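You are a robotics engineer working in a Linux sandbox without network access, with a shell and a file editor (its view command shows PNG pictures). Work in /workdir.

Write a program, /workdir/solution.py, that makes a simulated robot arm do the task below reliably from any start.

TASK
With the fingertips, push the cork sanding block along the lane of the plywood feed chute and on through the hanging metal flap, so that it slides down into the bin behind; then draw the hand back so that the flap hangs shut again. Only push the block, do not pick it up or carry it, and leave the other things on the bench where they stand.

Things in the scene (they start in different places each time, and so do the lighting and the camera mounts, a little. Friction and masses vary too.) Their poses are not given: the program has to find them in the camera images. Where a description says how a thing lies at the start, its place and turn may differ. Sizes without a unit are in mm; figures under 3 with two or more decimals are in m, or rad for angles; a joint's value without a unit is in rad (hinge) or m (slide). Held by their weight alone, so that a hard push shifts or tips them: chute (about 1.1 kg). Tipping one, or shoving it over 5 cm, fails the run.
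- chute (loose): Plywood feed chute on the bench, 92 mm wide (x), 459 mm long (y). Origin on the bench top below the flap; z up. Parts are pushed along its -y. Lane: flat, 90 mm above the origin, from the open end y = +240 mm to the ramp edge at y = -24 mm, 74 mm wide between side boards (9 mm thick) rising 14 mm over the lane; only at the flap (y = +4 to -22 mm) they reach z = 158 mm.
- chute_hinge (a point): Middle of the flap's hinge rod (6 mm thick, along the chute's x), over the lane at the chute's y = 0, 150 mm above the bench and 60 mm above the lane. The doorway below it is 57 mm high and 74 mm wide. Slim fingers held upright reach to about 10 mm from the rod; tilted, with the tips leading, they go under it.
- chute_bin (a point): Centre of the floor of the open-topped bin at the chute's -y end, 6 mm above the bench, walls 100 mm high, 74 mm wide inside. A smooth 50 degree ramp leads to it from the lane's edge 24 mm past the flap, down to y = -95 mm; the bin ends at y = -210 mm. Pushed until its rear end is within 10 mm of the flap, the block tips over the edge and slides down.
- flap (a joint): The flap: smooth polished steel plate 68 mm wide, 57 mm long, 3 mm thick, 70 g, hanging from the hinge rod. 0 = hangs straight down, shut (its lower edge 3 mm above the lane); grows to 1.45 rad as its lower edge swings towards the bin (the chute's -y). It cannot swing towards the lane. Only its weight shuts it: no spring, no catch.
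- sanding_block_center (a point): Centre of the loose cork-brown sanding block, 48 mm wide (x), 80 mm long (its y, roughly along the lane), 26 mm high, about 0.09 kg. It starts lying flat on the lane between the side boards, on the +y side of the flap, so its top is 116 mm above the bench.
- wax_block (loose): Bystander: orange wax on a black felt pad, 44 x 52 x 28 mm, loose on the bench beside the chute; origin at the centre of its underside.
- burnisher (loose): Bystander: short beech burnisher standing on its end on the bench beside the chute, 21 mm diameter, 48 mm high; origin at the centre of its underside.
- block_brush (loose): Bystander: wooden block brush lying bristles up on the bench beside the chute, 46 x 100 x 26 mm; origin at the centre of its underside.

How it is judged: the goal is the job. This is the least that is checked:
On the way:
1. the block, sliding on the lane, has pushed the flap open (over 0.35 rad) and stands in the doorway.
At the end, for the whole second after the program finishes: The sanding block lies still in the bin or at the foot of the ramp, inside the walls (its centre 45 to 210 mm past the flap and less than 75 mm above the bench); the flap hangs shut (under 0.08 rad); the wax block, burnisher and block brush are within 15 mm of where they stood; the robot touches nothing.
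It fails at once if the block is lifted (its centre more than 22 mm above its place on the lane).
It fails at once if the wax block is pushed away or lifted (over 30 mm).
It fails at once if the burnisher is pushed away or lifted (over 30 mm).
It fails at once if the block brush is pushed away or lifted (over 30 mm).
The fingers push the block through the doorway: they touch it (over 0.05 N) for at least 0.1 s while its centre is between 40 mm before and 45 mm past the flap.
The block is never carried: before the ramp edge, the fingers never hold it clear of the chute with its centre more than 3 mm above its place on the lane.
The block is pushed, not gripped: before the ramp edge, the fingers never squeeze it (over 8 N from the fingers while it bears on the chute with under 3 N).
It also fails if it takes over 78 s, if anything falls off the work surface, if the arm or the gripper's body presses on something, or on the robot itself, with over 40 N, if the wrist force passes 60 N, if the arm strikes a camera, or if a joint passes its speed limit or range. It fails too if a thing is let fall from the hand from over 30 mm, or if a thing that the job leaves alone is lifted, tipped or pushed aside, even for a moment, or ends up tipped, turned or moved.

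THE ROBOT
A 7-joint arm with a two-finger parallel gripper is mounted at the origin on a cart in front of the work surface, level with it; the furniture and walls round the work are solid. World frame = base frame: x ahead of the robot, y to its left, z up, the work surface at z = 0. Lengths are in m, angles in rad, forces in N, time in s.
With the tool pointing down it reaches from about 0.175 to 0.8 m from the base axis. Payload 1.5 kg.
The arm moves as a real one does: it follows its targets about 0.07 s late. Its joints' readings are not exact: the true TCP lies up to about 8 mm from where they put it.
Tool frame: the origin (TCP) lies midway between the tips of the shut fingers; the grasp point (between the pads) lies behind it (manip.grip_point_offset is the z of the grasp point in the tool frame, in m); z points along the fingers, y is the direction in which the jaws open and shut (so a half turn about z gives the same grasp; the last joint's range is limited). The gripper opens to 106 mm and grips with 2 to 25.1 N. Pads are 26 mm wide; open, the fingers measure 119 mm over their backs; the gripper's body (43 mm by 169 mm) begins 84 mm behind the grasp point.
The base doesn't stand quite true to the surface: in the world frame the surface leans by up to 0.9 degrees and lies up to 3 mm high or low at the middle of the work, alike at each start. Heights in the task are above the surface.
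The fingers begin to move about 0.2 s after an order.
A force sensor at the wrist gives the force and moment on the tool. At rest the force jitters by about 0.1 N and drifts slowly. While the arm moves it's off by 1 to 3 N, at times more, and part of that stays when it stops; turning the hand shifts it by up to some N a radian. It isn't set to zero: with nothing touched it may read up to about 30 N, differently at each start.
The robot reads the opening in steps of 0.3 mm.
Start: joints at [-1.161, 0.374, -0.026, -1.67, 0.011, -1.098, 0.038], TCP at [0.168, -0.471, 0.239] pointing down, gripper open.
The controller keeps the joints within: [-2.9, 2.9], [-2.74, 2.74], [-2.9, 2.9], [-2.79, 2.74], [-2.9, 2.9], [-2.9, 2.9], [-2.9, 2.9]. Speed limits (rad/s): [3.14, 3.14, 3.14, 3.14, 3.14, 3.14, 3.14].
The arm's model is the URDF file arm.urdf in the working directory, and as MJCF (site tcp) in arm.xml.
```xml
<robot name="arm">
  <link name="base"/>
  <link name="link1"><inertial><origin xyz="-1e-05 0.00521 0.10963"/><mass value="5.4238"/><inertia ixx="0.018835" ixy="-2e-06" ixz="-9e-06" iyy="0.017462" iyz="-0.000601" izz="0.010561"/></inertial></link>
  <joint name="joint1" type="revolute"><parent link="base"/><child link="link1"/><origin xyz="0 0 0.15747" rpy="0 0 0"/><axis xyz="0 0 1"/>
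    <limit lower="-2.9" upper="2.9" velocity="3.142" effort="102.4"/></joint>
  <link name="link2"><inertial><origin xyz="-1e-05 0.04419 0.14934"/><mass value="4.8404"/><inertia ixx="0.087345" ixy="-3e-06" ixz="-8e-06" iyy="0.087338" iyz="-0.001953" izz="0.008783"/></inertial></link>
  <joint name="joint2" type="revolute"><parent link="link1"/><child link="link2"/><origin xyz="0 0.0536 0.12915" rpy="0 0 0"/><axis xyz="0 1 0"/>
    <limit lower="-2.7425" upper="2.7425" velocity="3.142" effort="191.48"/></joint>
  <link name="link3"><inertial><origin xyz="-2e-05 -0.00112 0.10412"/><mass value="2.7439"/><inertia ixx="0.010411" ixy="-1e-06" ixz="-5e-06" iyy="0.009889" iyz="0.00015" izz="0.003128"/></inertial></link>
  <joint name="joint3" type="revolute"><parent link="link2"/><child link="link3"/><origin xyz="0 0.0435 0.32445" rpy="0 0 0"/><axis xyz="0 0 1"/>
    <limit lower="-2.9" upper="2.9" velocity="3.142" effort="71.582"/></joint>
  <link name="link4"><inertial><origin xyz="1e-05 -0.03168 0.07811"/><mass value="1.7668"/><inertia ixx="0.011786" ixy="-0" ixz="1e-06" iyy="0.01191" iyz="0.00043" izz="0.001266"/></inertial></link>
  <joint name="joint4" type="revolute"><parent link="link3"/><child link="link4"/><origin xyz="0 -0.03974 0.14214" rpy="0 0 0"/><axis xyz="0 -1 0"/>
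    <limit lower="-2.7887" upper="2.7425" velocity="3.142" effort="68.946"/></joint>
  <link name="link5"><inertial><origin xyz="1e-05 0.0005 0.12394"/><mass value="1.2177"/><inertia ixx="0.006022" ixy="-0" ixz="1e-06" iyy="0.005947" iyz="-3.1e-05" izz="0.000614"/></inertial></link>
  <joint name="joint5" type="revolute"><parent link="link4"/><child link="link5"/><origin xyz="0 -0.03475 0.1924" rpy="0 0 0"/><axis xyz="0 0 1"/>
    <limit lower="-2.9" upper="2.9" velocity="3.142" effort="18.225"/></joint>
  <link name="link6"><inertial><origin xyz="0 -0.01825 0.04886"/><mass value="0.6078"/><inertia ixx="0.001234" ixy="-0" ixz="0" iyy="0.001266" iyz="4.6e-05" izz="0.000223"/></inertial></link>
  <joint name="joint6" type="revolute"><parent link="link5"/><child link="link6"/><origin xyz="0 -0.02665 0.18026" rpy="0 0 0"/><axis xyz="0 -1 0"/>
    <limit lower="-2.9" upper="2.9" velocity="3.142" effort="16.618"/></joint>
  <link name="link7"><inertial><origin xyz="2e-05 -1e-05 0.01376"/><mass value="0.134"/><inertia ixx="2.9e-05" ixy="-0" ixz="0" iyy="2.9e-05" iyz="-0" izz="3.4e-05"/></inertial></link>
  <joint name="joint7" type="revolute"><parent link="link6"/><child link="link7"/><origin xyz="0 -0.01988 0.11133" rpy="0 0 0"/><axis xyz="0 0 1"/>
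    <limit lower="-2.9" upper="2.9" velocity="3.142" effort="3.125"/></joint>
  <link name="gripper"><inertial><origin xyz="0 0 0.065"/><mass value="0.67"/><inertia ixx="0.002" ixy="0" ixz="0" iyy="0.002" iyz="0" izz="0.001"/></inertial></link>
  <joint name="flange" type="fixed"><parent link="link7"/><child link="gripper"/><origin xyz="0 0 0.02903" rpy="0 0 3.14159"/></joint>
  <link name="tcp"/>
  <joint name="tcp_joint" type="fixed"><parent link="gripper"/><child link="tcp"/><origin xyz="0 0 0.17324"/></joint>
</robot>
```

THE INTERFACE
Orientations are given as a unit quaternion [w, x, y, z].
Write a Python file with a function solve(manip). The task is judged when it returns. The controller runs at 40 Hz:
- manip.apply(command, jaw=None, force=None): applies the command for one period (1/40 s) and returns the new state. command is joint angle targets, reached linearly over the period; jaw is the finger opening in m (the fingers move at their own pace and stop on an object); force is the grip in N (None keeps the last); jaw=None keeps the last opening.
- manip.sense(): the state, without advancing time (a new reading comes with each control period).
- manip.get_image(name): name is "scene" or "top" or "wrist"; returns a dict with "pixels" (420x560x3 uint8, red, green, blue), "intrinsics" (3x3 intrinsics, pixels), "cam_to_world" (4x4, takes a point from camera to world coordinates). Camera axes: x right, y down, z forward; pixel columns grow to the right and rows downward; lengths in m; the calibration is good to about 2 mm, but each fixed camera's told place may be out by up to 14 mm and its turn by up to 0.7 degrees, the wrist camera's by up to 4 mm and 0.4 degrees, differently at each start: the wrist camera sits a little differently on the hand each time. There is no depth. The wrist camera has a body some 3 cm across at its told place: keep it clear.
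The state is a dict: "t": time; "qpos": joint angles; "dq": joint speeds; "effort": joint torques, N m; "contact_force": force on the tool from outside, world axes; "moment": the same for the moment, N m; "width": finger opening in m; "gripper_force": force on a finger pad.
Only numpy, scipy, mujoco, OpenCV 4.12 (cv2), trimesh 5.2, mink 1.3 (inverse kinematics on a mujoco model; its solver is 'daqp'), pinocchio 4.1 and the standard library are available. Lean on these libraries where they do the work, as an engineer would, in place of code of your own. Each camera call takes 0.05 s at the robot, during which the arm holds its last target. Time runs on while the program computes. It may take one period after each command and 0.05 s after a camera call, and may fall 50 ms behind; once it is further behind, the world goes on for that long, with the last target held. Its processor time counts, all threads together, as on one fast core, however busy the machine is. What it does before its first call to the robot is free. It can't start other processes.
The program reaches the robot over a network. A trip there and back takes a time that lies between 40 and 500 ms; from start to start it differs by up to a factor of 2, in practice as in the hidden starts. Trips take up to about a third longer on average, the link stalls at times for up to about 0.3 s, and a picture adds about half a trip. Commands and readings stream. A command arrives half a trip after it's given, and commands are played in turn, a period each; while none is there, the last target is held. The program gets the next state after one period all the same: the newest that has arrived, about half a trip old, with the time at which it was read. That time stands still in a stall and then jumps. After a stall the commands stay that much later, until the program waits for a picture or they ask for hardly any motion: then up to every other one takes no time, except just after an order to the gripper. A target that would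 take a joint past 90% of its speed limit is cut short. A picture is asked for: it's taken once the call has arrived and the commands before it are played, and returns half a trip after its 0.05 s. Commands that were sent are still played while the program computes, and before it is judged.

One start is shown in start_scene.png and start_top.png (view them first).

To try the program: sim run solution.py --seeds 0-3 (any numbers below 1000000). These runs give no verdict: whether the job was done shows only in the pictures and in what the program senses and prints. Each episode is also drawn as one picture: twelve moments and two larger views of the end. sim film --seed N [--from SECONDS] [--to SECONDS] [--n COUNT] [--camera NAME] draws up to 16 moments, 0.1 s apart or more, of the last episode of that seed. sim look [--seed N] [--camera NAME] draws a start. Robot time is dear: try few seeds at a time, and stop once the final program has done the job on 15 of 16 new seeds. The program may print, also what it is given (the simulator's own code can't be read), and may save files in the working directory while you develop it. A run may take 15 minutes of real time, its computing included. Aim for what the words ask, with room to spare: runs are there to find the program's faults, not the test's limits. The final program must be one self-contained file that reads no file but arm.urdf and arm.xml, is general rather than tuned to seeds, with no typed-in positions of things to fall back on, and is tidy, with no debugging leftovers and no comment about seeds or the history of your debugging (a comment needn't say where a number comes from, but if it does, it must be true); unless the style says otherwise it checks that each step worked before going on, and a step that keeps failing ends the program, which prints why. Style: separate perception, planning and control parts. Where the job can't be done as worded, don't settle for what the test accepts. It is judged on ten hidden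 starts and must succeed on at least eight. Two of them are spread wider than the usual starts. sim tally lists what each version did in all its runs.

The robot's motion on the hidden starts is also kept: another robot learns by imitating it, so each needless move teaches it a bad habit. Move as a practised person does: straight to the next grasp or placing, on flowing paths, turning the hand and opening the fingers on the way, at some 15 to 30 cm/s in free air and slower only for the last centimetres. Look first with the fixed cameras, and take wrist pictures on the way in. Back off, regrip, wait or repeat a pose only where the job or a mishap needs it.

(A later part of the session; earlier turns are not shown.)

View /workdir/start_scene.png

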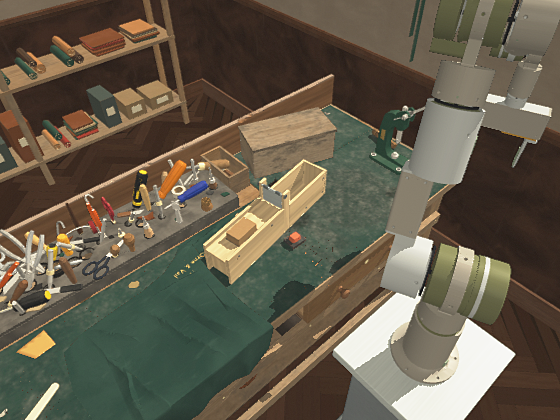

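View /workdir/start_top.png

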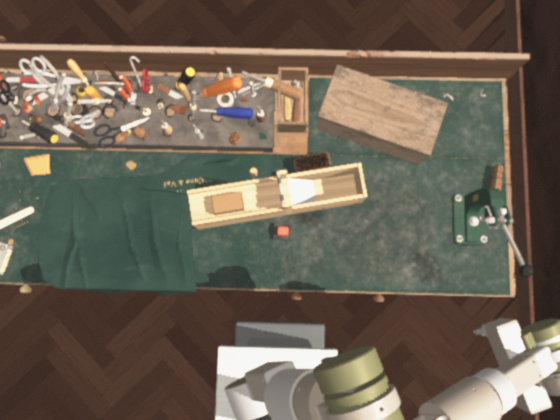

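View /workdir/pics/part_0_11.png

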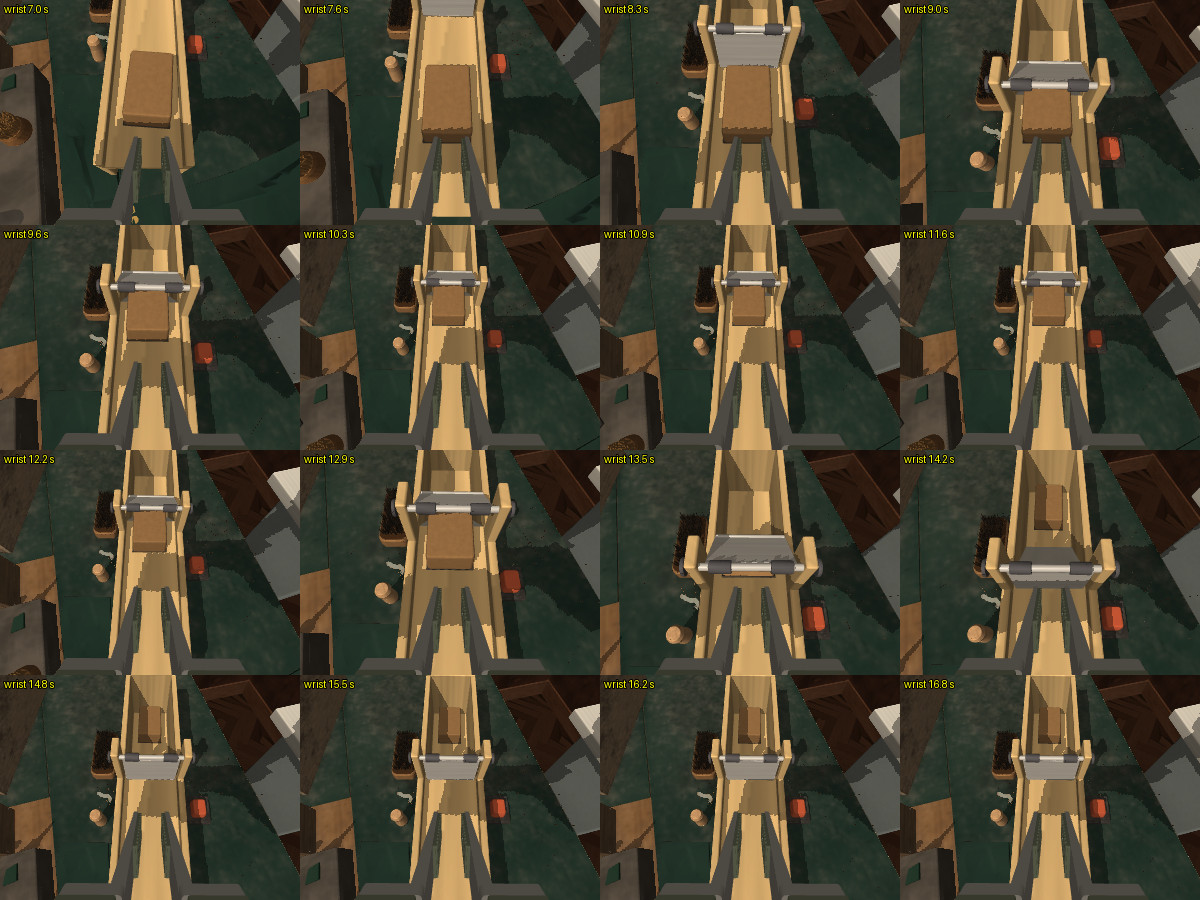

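```bash
cd /workdir; python - <<'E'
from solution import *
import pickle
np.set_printoptions(precision=1,suppress=True,linewidth=200)
k=Kinematics()
for f,G in (('927.510',planar_pose(.4703,-.0007,np.radians(8.7))),('945.561',planar_pose(.4739,-.0219,np.radians(-12.1)))):
    L=pickle.load(open(f'data/run_1799217{f}.pkl','rb'))['log'];f0=L[-185][1]['contact_force']
    P=np.array([k.tool_pose(q)[:3,3] for q,s in L]);print('speed',(np.linalg.norm(np.diff(P,axis=0),axis=1)*4000)[::8])
    for q,s in L[-150:-20:4]: print(round(s['t'],2),(np.linalg.inv(G)@k.tool_pose(s['qpos']))[:3,3]*1e3,G[:3,:3].T@(s['contact_force']-f0))
E
cat solution.py
```

```text
speed [ 0.3  6.5 20.1 29.6 30.  30.  30.  30.  30.  30.  30.  30.  29.9 21.1  8.2  0.5  3.6 14.9 16.   8.9  5.  10.7 12.  12.  12.  12.  12.   7.7  4.9  0.4  2.5 13.9 16.  15.5  4.8]
5.39 [ -2.2 189.8 179.8] [-0.6  0.3 -0.6]
5.49 [ -2.2 189.9 179.9] [-0.5  0.4 -0.4]
5.59 [ -2.2 190.  179.9] [-0.5  0.3 -0.6]
5.67 [ -2.1 190.  180. ] [-0.5  0.3 -0.6]
5.79 [ -2.  190.1 180. ] [-0.5  0.3 -0.2]
5.89 [ -1.  191.4 176.2] [-0.7  0.4  0.1]
5.97 [ -0.2 193.1 168.8] [-0.5 -0.4 -0.1]
6.09 [  1.5 196.5 149.8] [-0.9  0.1 -0.4]
6.18 [  2.7 198.4 134.8] [-0.5  0.9 -0.5]
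6.27 [  4.4 199.6 121.7] [-0.5  1.2 -0.3]
6.39 [  3.4 195.  107. ] [-0.8  0.8 -1. ]
6.46 [  4.  189.6 104.2] [-0.1  1.  -1. ]
6.58 [  4.  179.7 104.6] [-0.3  0.3 -0.6]
6.69 [  4.  175.3 104.9] [-0.4  0.8 -1. ]
6.76 [  4.  171.6 104.9] [-0.2  1.3 -0.3]
6.9 [  3.7 158.7 104.9] [-0.6  1.3 -0. ]
6.99 [  3.1 146.7 105. ] [-0.1  0.7 -0.1]
7.08 [  3.  135.8 105. ] [-0.2  1.  -0.5]
7.18 [  2.8 123.7 105.1] [-0.4  0.9  0.1]
7.29 [  2.4 110.8 105. ] [-0.1  0.9 -0.8]
7.39 [  2.2  98.8 105. ] [-1.1  0.7 -0.7]
7.49 [  2.   87.1 105. ] [-0.6  1.6  1.2]
7.59 [  1.8  75.1 105. ] [-0.3  1.3  0.8]
7.69 [  1.5  63.1 105. ] [-0.7  1.2  0.4]
7.78 [  1.2  53.  105. ] [-0.1  2.   0.4]
7.89 [  0.5  38.9 105. ] [-0.4  0.5 -0.5]
7.95 [  0.5  32.9 104.8] [-0.8  1.2 -0. ]
8.07 [ -0.2  19.6 105.2] [-0.5 -0.1 -0.7]
8.18 [  0.   14.4 104.8] [-0.9  0.3 -0.6]
8.3 [ -0.    8.9 104.9] [-0.2  0.4 -0.5]
8.38 [ -0.1   6.3 104.9] [-0.4  0.4 -0.8]
8.5 [ -0.1   4.8 104.9] [-0.6  0.6 -0.6]
8.58 [  0.    5.3 104.8] [-0.5  0.5 -0.5]
speed [ 0.3  6.5 20.1 29.6 30.  30.  30.  30.  30.  30.  30.  30.  30.  24.1 11.8  2.3  1.7 12.6 16.  11.6  5.   7.1 12.  12.  12.  12.  12.   7.   4.7  0.1  5.  15.6 16.  13.8  2.4]
4.82 [ -4.1 194.5 179.7] [-0.1  1.1  0.2]
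4.92 [ -4.2 194.7 179.6] [-0.1  1.1  0.1]
5.02 [ -4.2 194.8 179.7] [0.  1.1 0.1]
5.12 [ -4.2 194.9 179.9] [-0.1  1.   0.1]
5.22 [ -4.1 195.  179.7] [-0.3  0.9  0.3]
5.28 [ -3.1 195.7 178.6] [0.3 1.2 1.1]
5.42 [ -3.3 195.  165.4] [-0.5  1.4  0.3]
5.52 [ -3.1 193.  149.3] [0.1 1.3 0.6]
5.58 [ -2.9 191.8 138.1] [ 0.2  0.7 -0.2]
5.72 [ -2.4 188.9 116.8] [ 0.1  1.3 -0.2]
5.82 [ -3.2 181.9 104.7] [-0.2  1.6 -0.7]
5.92 [ -2.2 173.1 103.8] [0.3 0.9 0.2]
6.03 [ -1.5 168.6 105.3] [0.1 1.5 0.3]
6.12 [ -1.8 164.3 105.2] [-0.1  1.5  0.8]
6.21 [ -1.7 159.4 105.1] [-0.4  2.2  1. ]
6.32 [ -1.7 149.6 105. ] [-0.2  1.9  0.3]
6.42 [ -1.5 135.4 105.1] [ 0.2  0.9 -0.5]
6.53 [ -1.3 123.5 105.2] [-0.   1.3 -0.2]
6.62 [ -1.2 112.5 105.2] [0.3 1.6 0. ]
6.72 [ -1.   99.5 105.2] [0.3 1.5 0.7]
6.82 [ -0.8  88.8 105.3] [0.1 1.9 0.5]
6.91 [ -0.7  77.8 105.3] [-0.1  2.7  1. ]
7.01 [ -0.5  66.  105.2] [0.2 2.7 0.5]
7.12 [ -0.5  54.  105.2] [0.2 2.1 0.5]
7.22 [ -0.3  43.4 105.3] [-0.5  2.1  1.1]
7.33 [ -0.3  29.2 105.4] [0.2 1.1 1. ]
7.42 [ -0.2  19.5 105.6] [0.7 0.8 1.4]
7.5 [ -0.4  14.6 105.3] [0.2 0.8 0.4]
7.58 [ -0.2  11.4 105.1] [0.2 1.3 0.7]
7.72 [ -0.1   5.6 105.1] [0.1 1.3 0.2]
7.82 [ -0.1   4.8 105.2] [0.  1.2 0.4]
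7.92 [ -0.1   5.3 105. ] [0.2 1.2 0.3]
8.02 [ -0.9   6.6 106.2] [ 0.1  0.1 -0.2]
"""Push the sanding block along the feed chute, through the flap and into the bin.

The top camera finds the chute and the block roughly.  The hand flies to a spot above
the lane behind the block, where one wrist picture fixes both relative to the fingers.
The tilted fingertips then drop in behind the block, push it under the hinge rod and
draw back, and a last look checks the bin and the flap.

Lengths are in m.  Poses are 4x4 matrices.  The chute frame has its origin on the bench
below the flap, z up, and the block travels along its -y.
"""
from dataclasses import dataclass

import cv2
import mink
import mujoco
import numpy as np
from scipy.ndimage import gaussian_filter1d, map_coordinates
from scipy.optimize import least_squares
from scipy.spatial.transform import Rotation, Slerp

PERIOD = 1 / 40

# Chute and block
CHUTE_HALF_WIDTH = 0.046
LANE_HALF_WIDTH = 0.037
LANE_END_Y = 0.240
BIN_END_Y = -0.219
LANE_Z = 0.090
BOARD_Z = 0.104
BIN_FLOOR_Z = 0.006
HINGE_Z = 0.150
FLAP_FACE_Y = 0.0015
FLAP_EDGE_Z = 0.093
BLOCK_WIDTH, BLOCK_LENGTH, BLOCK_HEIGHT = 0.048, 0.080, 0.026

# Fingers
PAD_HALF_WIDTH = 0.013
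FINGER_THICKNESS = 0.0065
PUSH_OPENING = 0.018  # two fingertips a little apart keep the block square to the lane


class StepFailed(Exception):
    """A step did not do what it should; the message says why."""


def make_pose(rotation, position):
    pose = np.eye(4)
    pose[:3, :3] = rotation
    pose[:3, 3] = position
    return pose


def planar_pose(x, y, yaw):
    c, s = np.cos(yaw), np.sin(yaw)
    return make_pose([[c, -s, 0], [s, c, 0], [0, 0, 1]], [x, y, 0])


def transform(pose, points):
    return np.asarray(points) @ pose[:3, :3].T + pose[:3, 3]


# ----------------------------------------------------------------------------- perception

# Where to look for the block: the range of its centre's y, and the height of its top.
ON_LANE = ((-0.03, 0.21), LANE_Z + BLOCK_HEIGHT)
IN_BIN = ((-0.18, -0.10), BIN_FLOOR_Z + BLOCK_HEIGHT)
MIN_CORKINESS = 0.10
CORKINESS_TOLERANCE = 0.035  # cork keeps its corkiness in the shade; shaded plywood stays further below


@dataclass
class View:
    """A picture with the camera that took it."""
    pixels: np.ndarray
    intrinsics: np.ndarray
    cam_to_world: np.ndarray

    def project(self, frame, points):
        """Pixel positions of points given in a frame."""
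        rays = transform(np.linalg.inv(self.cam_to_world) @ frame, points) @ self.intrinsics.T
        return rays[:, :2] / rays[:, 2:]

    def rectify(self, image, frame, z, xs, ys):
        """The image resampled on the grid xs (columns), ys (rows) of a level plane of a frame."""
        camera = self.intrinsics @ (np.linalg.inv(self.cam_to_world) @ frame)[:3]
        grid = np.array([[xs[1] - xs[0], 0, xs[0]], [0, ys[1] - ys[0], ys[0]], [0, 0, z], [0, 0, 1]])
        return cv2.warpPerspective(image, camera @ grid, (len(xs), len(ys)),
                                   flags=cv2.INTER_LINEAR | cv2.WARP_INVERSE_MAP)

    def channels(self):
        return cv2.split(self.pixels.astype(np.float32))

    def woodiness(self):
        """High on plywood and cork, lit or shaded; low on steel, fingers and the green bench."""
        red, _, blue = self.channels()
        return red - blue

    def corkiness(self):
        """Higher on the brown cork than on the yellower plywood."""
        red, green, _ = self.channels()
        return (red - green) / (red + 20)


@dataclass
class Outline:
    """Points along the straight edges of a model, with each edge's direction and number."""
    points: np.ndarray
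    tangents: np.ndarray
    edge: np.ndarray

    @classmethod
    def of(cls, edges):
        """Sample (start, end, count) edges, each running with the bright side on its right in the picture."""
        points = [np.linspace(start, end, count) for start, end, count in edges]
        tangents = [np.tile(np.subtract(end, start) / np.linalg.norm(np.subtract(end, start)), (count, 1))
                    for start, end, count in edges]
        numbers = [np.full(count, i) for i, (_, _, count) in enumerate(edges)]
        return cls(np.vstack(points), np.vstack(tangents), np.concatenate(numbers))


def find_edges(view, image, frame, outline, reach, min_step, hidden=None):
    """Search across a projected outline for the strongest dark-to-bright step within reach (pixels).

    Returns the pixels found, the search directions, and which points found an edge.
    """
    pixels = view.project(frame, outline.points)
    along = view.project(frame, outline.points + 1e-3 * outline.tangents) - pixels
    normals = np.c_[-along[:, 1], along[:, 0]] / np.linalg.norm(along, axis=1, keepdims=True)
    offsets = np.arange(-reach - 2, reach + 2.25, 0.5)
    samples = pixels[:, None] + offsets[:, None] * normals[:, None]
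    where = [samples[..., 1], samples[..., 0]]
    profiles = map_coordinates(image, where, order=1, mode="nearest")
    steps = 5 * gaussian_filter1d(profiles, 2.0, axis=1, order=1)
    if hidden is not None:
        steps[map_coordinates(hidden, where, order=0, cval=1) > 0] = 0
    peak = 4 + np.argmax(steps[:, 4:-4], axis=1)
    before, at, after = (steps[np.arange(len(peak)), peak + k] for k in (-1, 0, 1))
    found = (at > min_step) & (at >= np.maximum(before, after)) & (np.minimum(before, after) > 0)
    shift = offsets[peak] + 0.25 * (after - before) / np.maximum(2 * at - before - after, 1e-6)
    return pixels + shift[:, None] * normals, normals, found


def fit_outline(view, image, guess, outline, sigma, reaches, min_step, hidden=None):
    """Move a frame so that its outline lies on the picture's edges.

    sigma is how far the guess is trusted: three shifts, then three turns, in its own axes.
    Returns the frame and which outline points lie on an edge.
    """
    def moved(x):
        x = x * sigma
        return guess @ make_pose(Rotation.from_rotvec(x[3:]).as_matrix(), x[:3])

    x = np.zeros(6)
    for reach in reaches:
        targets, normals, found = find_edges(view, image, moved(x), outline, reach, min_step, hidden)

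        def misses(x):
            return np.sum((view.project(moved(x), outline.points) - targets) * normals, axis=1)

        def residuals(x, scale=max(0.7, reach / 10)):
            miss = misses(x)[found]  # Cauchy loss on the edges, plain squares on the prior
            return np.r_[np.sign(miss) * scale * np.sqrt(np.log1p((miss / scale) ** 2)), x]

        x = least_squares(residuals, x, max_nfev=15, xtol=1e-3).x
    return moved(x), found & (np.abs(misses(x)) < 2.0)


# One finger's edges as measured in wrist pictures; y counts from the face of its pad.
FINGER_EDGES = (
    ((0.0126, 0.0062, -0.003), (0.0126, 0.0093, -0.070), 20),  # back
    ((-0.010, 0.0, -0.0019), (0.011, 0.0, -0.0019), 12),       # end of the pad
    ((-0.0127, 0.0, -0.045), (-0.0127, 0.0, -0.004), 14),      # far side of the pad
    ((0.0126, 0.0037, 0.0), (0.0126, 0.0057, 0.0), 4),         # tip
)


def finger_outline(opening):
    """Silhouette of the open fingers as the wrist camera sees them, in the tool frame."""
    edges = []
    for start, end, count in FINGER_EDGES:
        start, end = (np.add(p, [0, opening / 2, 0]) for p in (start, end))
        edges += [(start, end, count), (end * [1, -1, 1], start * [1, -1, 1], count)]
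    return Outline.of(edges)


def calibrate_wrist(view, tool, opening):
    """Correction to the wrist camera's told pose (in camera axes), from where it sees the fingers."""
    _, _, blue = view.channels()
    outline = finger_outline(opening)
    seen_tool, on_edge = fit_outline(view, blue, tool, outline, np.repeat([0.003, 0.002], 3),
                                     (14, 5, 3), min_step=12)
    if on_edge.mean() < 0.45 or np.linalg.norm((seen_tool - tool)[:3, 3]) > 0.008:
        print("The fingers are not clear in the wrist picture; using the camera's told pose.")
        return np.eye(4)
    told = view.cam_to_world
    return np.linalg.inv(told) @ tool @ np.linalg.inv(seen_tool) @ told


def finger_mask(view, tool, opening):
    """The pixels of a wrist picture that the fingers cover, with a margin."""
    mask = np.zeros(view.pixels.shape[:2], np.uint8)
    for side in (1, -1):
        corners = [(x, side * (opening / 2 + y), z)
                   for z, thickness in ((0.0, FINGER_THICKNESS), (-0.095, 2.5 * FINGER_THICKNESS))
                   for x in (PAD_HALF_WIDTH, -PAD_HALF_WIDTH) for y in (0.0, thickness)]
        cv2.fillConvexPoly(mask, cv2.convexHull(view.project(tool, corners).astype(np.int32)), 1)
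    return cv2.dilate(mask, np.ones((9, 9), np.uint8))


def box_contrast(image, inner, outer):
    """At each pixel: the mean over a centred box, less the mean over the rim of a larger box."""
    inside, whole = (cv2.boxFilter(image, -1, size, normalize=False) for size in (inner, outer))
    return inside / np.prod(inner) - (whole - inside) / (np.prod(outer) - np.prod(inner))


def find_block(view, chute, place):
    """The most cork-coloured block-sized patch in a part of the chute: its corkiness and its (x, y)."""
    (y_min, y_max), top_z = place
    step = 0.002
    columns, rows = round(BLOCK_WIDTH / step) - 1, round(BLOCK_LENGTH / step) - 1
    xs = np.arange(-LANE_HALF_WIDTH, LANE_HALF_WIDTH + step / 2, step)
    ys = np.arange(y_min - BLOCK_LENGTH / 2, y_max + BLOCK_LENGTH / 2, step)
    plan = view.rectify(view.corkiness(), chute, top_z, xs, ys)
    _, _, _, (i, j) = cv2.minMaxLoc(cv2.matchTemplate(plan, np.ones((rows, columns), np.float32), cv2.TM_CCORR))
    return np.median(plan[j:j + rows, i:i + columns]), np.array([xs[i + columns // 2], ys[j + rows // 2]])


def find_chute(view):
    """Rough pose of the chute from above: a bright bar whose lane carries the block."""
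    step = 0.005
    grid = np.arange(-0.6, 0.6, step)
    red, green, blue = view.channels()
    size = round(2 * CHUTE_HALF_WIDTH / step) | 1, round((LANE_END_Y - BIN_END_Y) / step) - 1
    best, middle = -np.inf, None
    for yaw in np.radians(np.arange(-90, 90, 3)):
        frame = planar_pose(0.45, 0, yaw)  # the search is centred on the arm's workspace
        plan = view.rectify(red, frame, BOARD_Z, grid, grid)
        _, contrast, _, (i, j) = cv2.minMaxLoc(box_contrast(plan, size, (size[0] + 10, size[1] + 10)))
        if contrast > best:
            best, middle = contrast, frame @ planar_pose(grid[i], grid[j], 0)
    if best < 50:
        raise StepFailed("the top camera does not see the chute")

    w, length = CHUTE_HALF_WIDTH, (LANE_END_Y - BIN_END_Y) / 2
    corners = [(w, length, BOARD_Z), (w, -length, BOARD_Z), (-w, -length, BOARD_Z), (-w, length, BOARD_Z)]
    rim = Outline.of([(corners[i], corners[(i + 1) % 4], (40, 12)[i % 2]) for i in range(4)])
    middle, _ = fit_outline(view, red, middle, rim, np.array([0.01, 0.01, 0, 0, 0, 0.05]), (5, 3), min_step=20)

    def lane_evidence(chute):
        """Cork on the lane, a grey ramp and a dark hinge tell which end is which."""
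        across = np.linspace(-0.024, 0.024, 25)
        ramp = view.rectify((green - blue) / (green + 1), chute, 0.05, across, np.linspace(-0.08, -0.04, 9))
        hinge = view.rectify(red / 255, chute, HINGE_Z, across, np.linspace(-0.006, 0.006, 7))
        return find_block(view, chute, ON_LANE)[0] - np.median(ramp) - 0.5 * hinge.min(axis=0).mean()

    shift = planar_pose(0, -(LANE_END_Y + BIN_END_Y) / 2, 0)
    return max((middle @ planar_pose(0, 0, turn) @ shift for turn in (0, np.pi)), key=lane_evidence)


LANE_OUTLINE = Outline.of([
    ((CHUTE_HALF_WIDTH, 0.235, BOARD_Z), (CHUTE_HALF_WIDTH, 0.012, BOARD_Z), 45),
    ((-CHUTE_HALF_WIDTH, 0.012, BOARD_Z), (-CHUTE_HALF_WIDTH, 0.235, BOARD_Z), 45),
    ((0.028, FLAP_FACE_Y, FLAP_EDGE_Z), (-0.028, FLAP_FACE_Y, FLAP_EDGE_Z), 20),
    ((-0.034, LANE_END_Y, LANE_Z), (0.034, LANE_END_Y, LANE_Z), 28),
])
SIDE_A, SIDE_B, FLAP_EDGE, OPEN_END = range(4)


def refine_chute(view, guess, hidden, rough):
    """The chute's pose from a wrist picture of its side boards, flap and open end; None if unclear.

    A rough guess may be some centimetres out, so the flap or the open end must then be seen too.
    """
    wood = view.woodiness()
    if rough:
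        guess, _ = fit_outline(view, wood, guess, LANE_OUTLINE, np.array([0.02, 0.02, 0.002, 0, 0, 0.04]),
                               (50, 20), min_step=20, hidden=hidden)
    chute, on_edge = fit_outline(view, wood, guess, LANE_OUTLINE, np.array([0.01, 0.01, 0.01, 0.002, 0.004, 0.02]),
                                 (8, 3), min_step=15, hidden=hidden)
    seen = np.bincount(LANE_OUTLINE.edge, on_edge)
    sides = min(seen[SIDE_A], seen[SIDE_B]) >= 10
    ends = seen[FLAP_EDGE] >= 8 or seen[OPEN_END] >= 5
    return chute if sides and (ends or not rough) and abs(chute[2, 3]) < 0.02 else None


def flap_is_shut(view, chute, hidden):
    """Whether the flap's lower edge is where it hangs when shut."""
    _, _, found = find_edges(view, view.woodiness(), chute, LANE_OUTLINE, reach=7, min_step=12, hidden=hidden)
    return found[LANE_OUTLINE.edge == FLAP_EDGE].mean() > 0.5


# ------------------------------------------------------------------------------- planning

TILTS = np.radians([40, 32, 22, 10])  # from upright, tips leading; the first one in reach is used
DOORWAY_TILT = np.radians(35)         # the least tilt that keeps the fingers well clear of the rod
HOVER_Z = LANE_Z + 0.090
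TIP_CLEARANCE = 0.007                 # lowest corner of the fingertips above the lane
PUSH_END_Y = -0.005                   # where the block's rear end is left, just past the flap
AIR_SPEED, NEAR_SPEED, PUSH_SPEED, TOUCH_SPEED = 0.30, 0.16, 0.12, 0.05
ACCELERATION = 0.6
JOINT_SPEED = 2.0
MIN_ELBOW_BEND = 0.65                 # leaves reach in hand for the wrist camera's correction


class Kinematics:
    """Forward and inverse kinematics of the TCP."""

    def __init__(self):
        model = mujoco.MjModel.from_xml_path("arm.xml")
        self.config = mink.Configuration(model)
        self.reach = mink.FrameTask("tcp", "site", position_cost=1.0, orientation_cost=0.3, lm_damping=0.1)
        self.elbow_up = mink.PostureTask(model, cost=[0, 0, 0.003, 0, 0, 0, 0])
        self.elbow_up.set_target(np.zeros(model.nq))
        self.limits = [mink.ConfigurationLimit(model, min_distance_from_limits=0.08)]

    def tool_pose(self, joints):
        self.config.update(joints)
        return self.config.get_transform_frame_to_world("tcp", "site").as_matrix()

    def follow(self, poses, joints, iterations=2):
        """Joint angles along a run of closely spaced tool poses, or None if one is out of reach."""
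        self.config.update(joints)
        path = []
        for pose in poses:
            self.reach.set_target(mink.SE3.from_matrix(pose))
            for _ in range(iterations):
                step = mink.solve_ik(self.config, [self.reach, self.elbow_up], 1.0, "daqp",
                                     damping=1e-6, limits=self.limits)
                self.config.integrate_inplace(step, 1.0)
            error = self.reach.compute_error(self.config)
            if np.linalg.norm(error[:3]) > 0.001 or np.linalg.norm(error[3:]) > 0.01:
                return None
            path.append(self.config.q.copy())
        return np.array(path)


def bezier(*controls, count=60):
    u = np.linspace(0, 1, count)[:, None]
    return np.hstack([(1 - u) ** 3, 3 * u * (1 - u) ** 2, 3 * u ** 2 * (1 - u), u ** 3]) @ np.array(controls)


def tool_path(points, speeds, turns):
    """Tool poses, one a period, along a path from rest to rest.

    speeds limits the speed at each point; turns maps point numbers to the hand's rotation there.
    """
    gaps = np.linalg.norm(np.diff(points, axis=0), axis=1)
    distance = np.r_[0, np.cumsum(gaps)]
    limits = np.r_[0, np.broadcast_to(speeds, len(points))[1:-1], 0]
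    speed = np.sqrt(np.min(limits ** 2 + 2 * ACCELERATION * np.abs(distance[:, None] - distance), axis=1))
    times = np.r_[0, np.cumsum(2 * gaps / (speed[1:] + speed[:-1]))]
    ticks = np.arange(-3, times[-1] / PERIOD + 4) * PERIOD
    covered = gaussian_filter1d(np.interp(ticks, times, distance), 1.5, mode="nearest").clip(0, distance[-1])
    positions = np.stack([np.interp(covered, distance, axis) for axis in points.T], axis=1)
    rotations = Slerp(distance[list(turns)], Rotation.from_matrix(list(turns.values())))(covered)
    return np.array([make_pose(r, p) for r, p in zip(rotations.as_matrix(), positions)])


def pushing_rotation(tilt):
    """Hand in the chute frame: jaws across the lane, tips leading, camera on the upper side."""
    s, c = np.sin(tilt), np.cos(tilt)
    return np.array([[0, -1, 0], [-c, 0, -s], [s, 0, -c]])


def pushing_point(x, face_y, tilt):
    """Where the TCP is when the fingertips, just clear of the lane, touch a face at face_y."""
    return np.array([x, face_y + PAD_HALF_WIDTH * np.cos(tilt),
                     LANE_Z + TIP_CLEARANCE + PAD_HALF_WIDTH * np.sin(tilt)])


def plan_approach(tool, chute, block, tilt):
    """Fly over the chute's posts to a spot above the lane, just behind the block."""
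    start = np.linalg.inv(chute) @ tool
    here = start[:3, 3]
    hover = np.r_[pushing_point(0, block[1] + BLOCK_LENGTH / 2 + 0.018, tilt)[:2], HOVER_Z]
    cruise_z = max(here[2], HOVER_Z + 0.06)
    bends = [np.r_[(here + share * (hover - here))[:2], cruise_z] for share in (0.35, 0.85)]
    return chute @ tool_path(bezier(here, *bends, hover), AIR_SPEED, {0: start[:3, :3], -1: pushing_rotation(tilt)})


def plan_push(tool, chute, block, tilt, end_y):
    """Curve down behind the block and push on until its rear end is at end_y."""
    start = np.linalg.inv(chute) @ tool
    end_tilt = max(tilt, DOORWAY_TILT)
    gap = 0.008
    entry = pushing_point(np.clip(block[0], -0.008, 0.008), block[1] + BLOCK_LENGTH / 2 + gap, tilt)
    end = pushing_point(0, end_y, end_tilt)
    descent = bezier(start[:3, 3], entry + [0, 0.014, 0.035], entry + [0, 0.018, 0], entry)
    stroke = np.linspace(entry, end, 80)[1:]
    slow = (stroke[:, 1] > entry[1] - 2 * gap) | (stroke[:, 1] < end[1] + 0.015)
    speeds = np.r_[np.full(len(descent), NEAR_SPEED), np.where(slow, TOUCH_SPEED, PUSH_SPEED)]
    turns = {0: start[:3, :3], len(descent): pushing_rotation(tilt), -1: pushing_rotation(end_tilt)}
    return chute @ tool_path(np.vstack([descent, stroke]), speeds, turns)


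def plan_withdrawal(tool, chute):
    """Back out from under the rod and rise to where the wrist camera sees the doorway and the bin."""
    start = np.linalg.inv(chute) @ tool
    here = start[:3, 3]
    end = np.array([here[0], here[1] + 0.08, HOVER_Z - 0.01])
    points = bezier(here, here + [0, 0.03, 0.008], end - [0, 0.02, 0.03], end)
    return chute @ tool_path(points, NEAR_SPEED, {0: start[:3, :3], -1: start[:3, :3]})


def within_joint_speed(path):
    """The same joint path, slowed down as a whole if any joint would run too fast."""
    excess = np.abs(np.diff(path, axis=0)).max() / (JOINT_SPEED * PERIOD)
    if excess <= 1:
        return path
    ticks = np.linspace(0, len(path) - 1, int(np.ceil(len(path) * excess)))
    return np.stack([np.interp(ticks, np.arange(len(path)), joint) for joint in path.T], axis=1)


# -------------------------------------------------------------------------------- control

BUMP_FORCE = 9.0  # N; the block slides with about 1 N


class Robot:
    """Streams joint paths to the arm and takes pictures."""

    def __init__(self, manip):
        self.kinematics = Kinematics()
        self.manip = manip
        wrist = View(**manip.get_image("wrist"))
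        state = manip.sense()
        self.joints = np.array(state["qpos"])
        self.camera_to_tool = np.linalg.inv(wrist.cam_to_world) @ self.tool()
        self.camera_correction = calibrate_wrist(wrist, self.tool(), state["width"])

    def tool(self):
        """The tool's pose at the last target."""
        return self.kinematics.tool_pose(self.joints)

    def top_view(self):
        return View(**self.manip.get_image("top"))

    def wrist_view(self):
        """A wrist picture with its corrected pose, and the pixels that the fingers hide."""
        view = View(**self.manip.get_image("wrist"))
        tool = view.cam_to_world @ self.camera_to_tool
        view.cam_to_world = view.cam_to_world @ self.camera_correction
        return view, finger_mask(view, tool, PUSH_OPENING)

    def joint_path(self, poses):
        path = self.kinematics.follow(poses, self.joints)
        if path is None:
            raise StepFailed("the path is out of the arm's reach")
        return within_joint_speed(path)

    def move(self, path, guarded=False):
        """Play a joint path.  A guarded move stops and returns False if the hand bumps into something."""
        rest = np.array(self.manip.sense()["contact_force"])
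        pressed = 0
        for self.joints in path:
            state = self.manip.apply(self.joints, jaw=PUSH_OPENING)
            pressed = pressed + 1 if np.linalg.norm(state["contact_force"] - rest) > BUMP_FORCE else 0
            if guarded and pressed >= 3:
                return False
        return True


def approach(robot, chute, block):
    """Fly to the spot behind the block, with the hand tilted as far as the reach allows; returns the tilt."""
    for tilt in TILTS:
        path = robot.kinematics.follow(plan_approach(robot.tool(), chute, block, tilt), robot.joints)
        if path is not None and (abs(path[-1, 3]) > MIN_ELBOW_BEND or tilt == TILTS[-1]):
            robot.move(within_joint_speed(path))
            return tilt
    raise StepFailed("the lane is out of the arm's reach")


def sight_lane(robot, chute):
    """Fix the chute and the block with the wrist camera, and learn the block's colour."""
    for _ in range(3):
        view, hidden = robot.wrist_view()
        refined = refine_chute(view, chute, hidden, rough=True)
        if refined is not None:
            corkiness, block = find_block(view, refined, ON_LANE)
            if corkiness > MIN_CORKINESS:
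                return refined, block, corkiness
    raise StepFailed("the wrist camera does not make out the lane and the block")


def push_through(robot, chute, block, corkiness, tilt):
    """Push, draw back and look; push again, a little further, while the block has not gone down."""
    least_corkiness = corkiness - CORKINESS_TOLERANCE
    for end_y in PUSH_END_Y - np.array([0.0, 0.004, 0.007]):
        clean = robot.move(robot.joint_path(plan_push(robot.tool(), chute, block, tilt, end_y)), guarded=True)
        if not clean:
            print("The hand met resistance; drawing back.")
        robot.move(robot.joint_path(plan_withdrawal(robot.tool(), chute)))

        for _ in range(2):  # a second look, in case the block or the flap was still moving
            view, hidden = robot.wrist_view()
            shut = flap_is_shut(view, chute, hidden)
            if shut and find_block(view, chute, IN_BIN)[0] > least_corkiness:
                return

        chute = refine_chute(view, chute, hidden, rough=False)
        if chute is None:
            raise StepFailed("the wrist camera has lost the lane")
        seen, block = find_block(view, chute, ON_LANE)
        if seen < least_corkiness:
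            if shut:
                raise StepFailed("the block has left the lane and the flap is shut, but it is not seen in the bin")
            block = np.array([0, 0.02 - BLOCK_LENGTH / 2])  # hidden under the flap that it holds open
        print("The block has not gone down.")
    raise StepFailed("the block did not go down in three pushes")


def solve(manip):
    try:
        robot = Robot(manip)
        top = robot.top_view()
        chute = find_chute(top)
        corkiness, block = find_block(top, chute, ON_LANE)
        if corkiness < MIN_CORKINESS:
            raise StepFailed("the top camera does not see the block on the lane")
        tilt = approach(robot, chute, block)
        chute, block, corkiness = sight_lane(robot, chute)
        push_through(robot, chute, block, corkiness, tilt)
        print("Done: the block is in the bin and the flap hangs shut.")
    except StepFailed as reason:
        print(f"Stopped: {reason}.")
```

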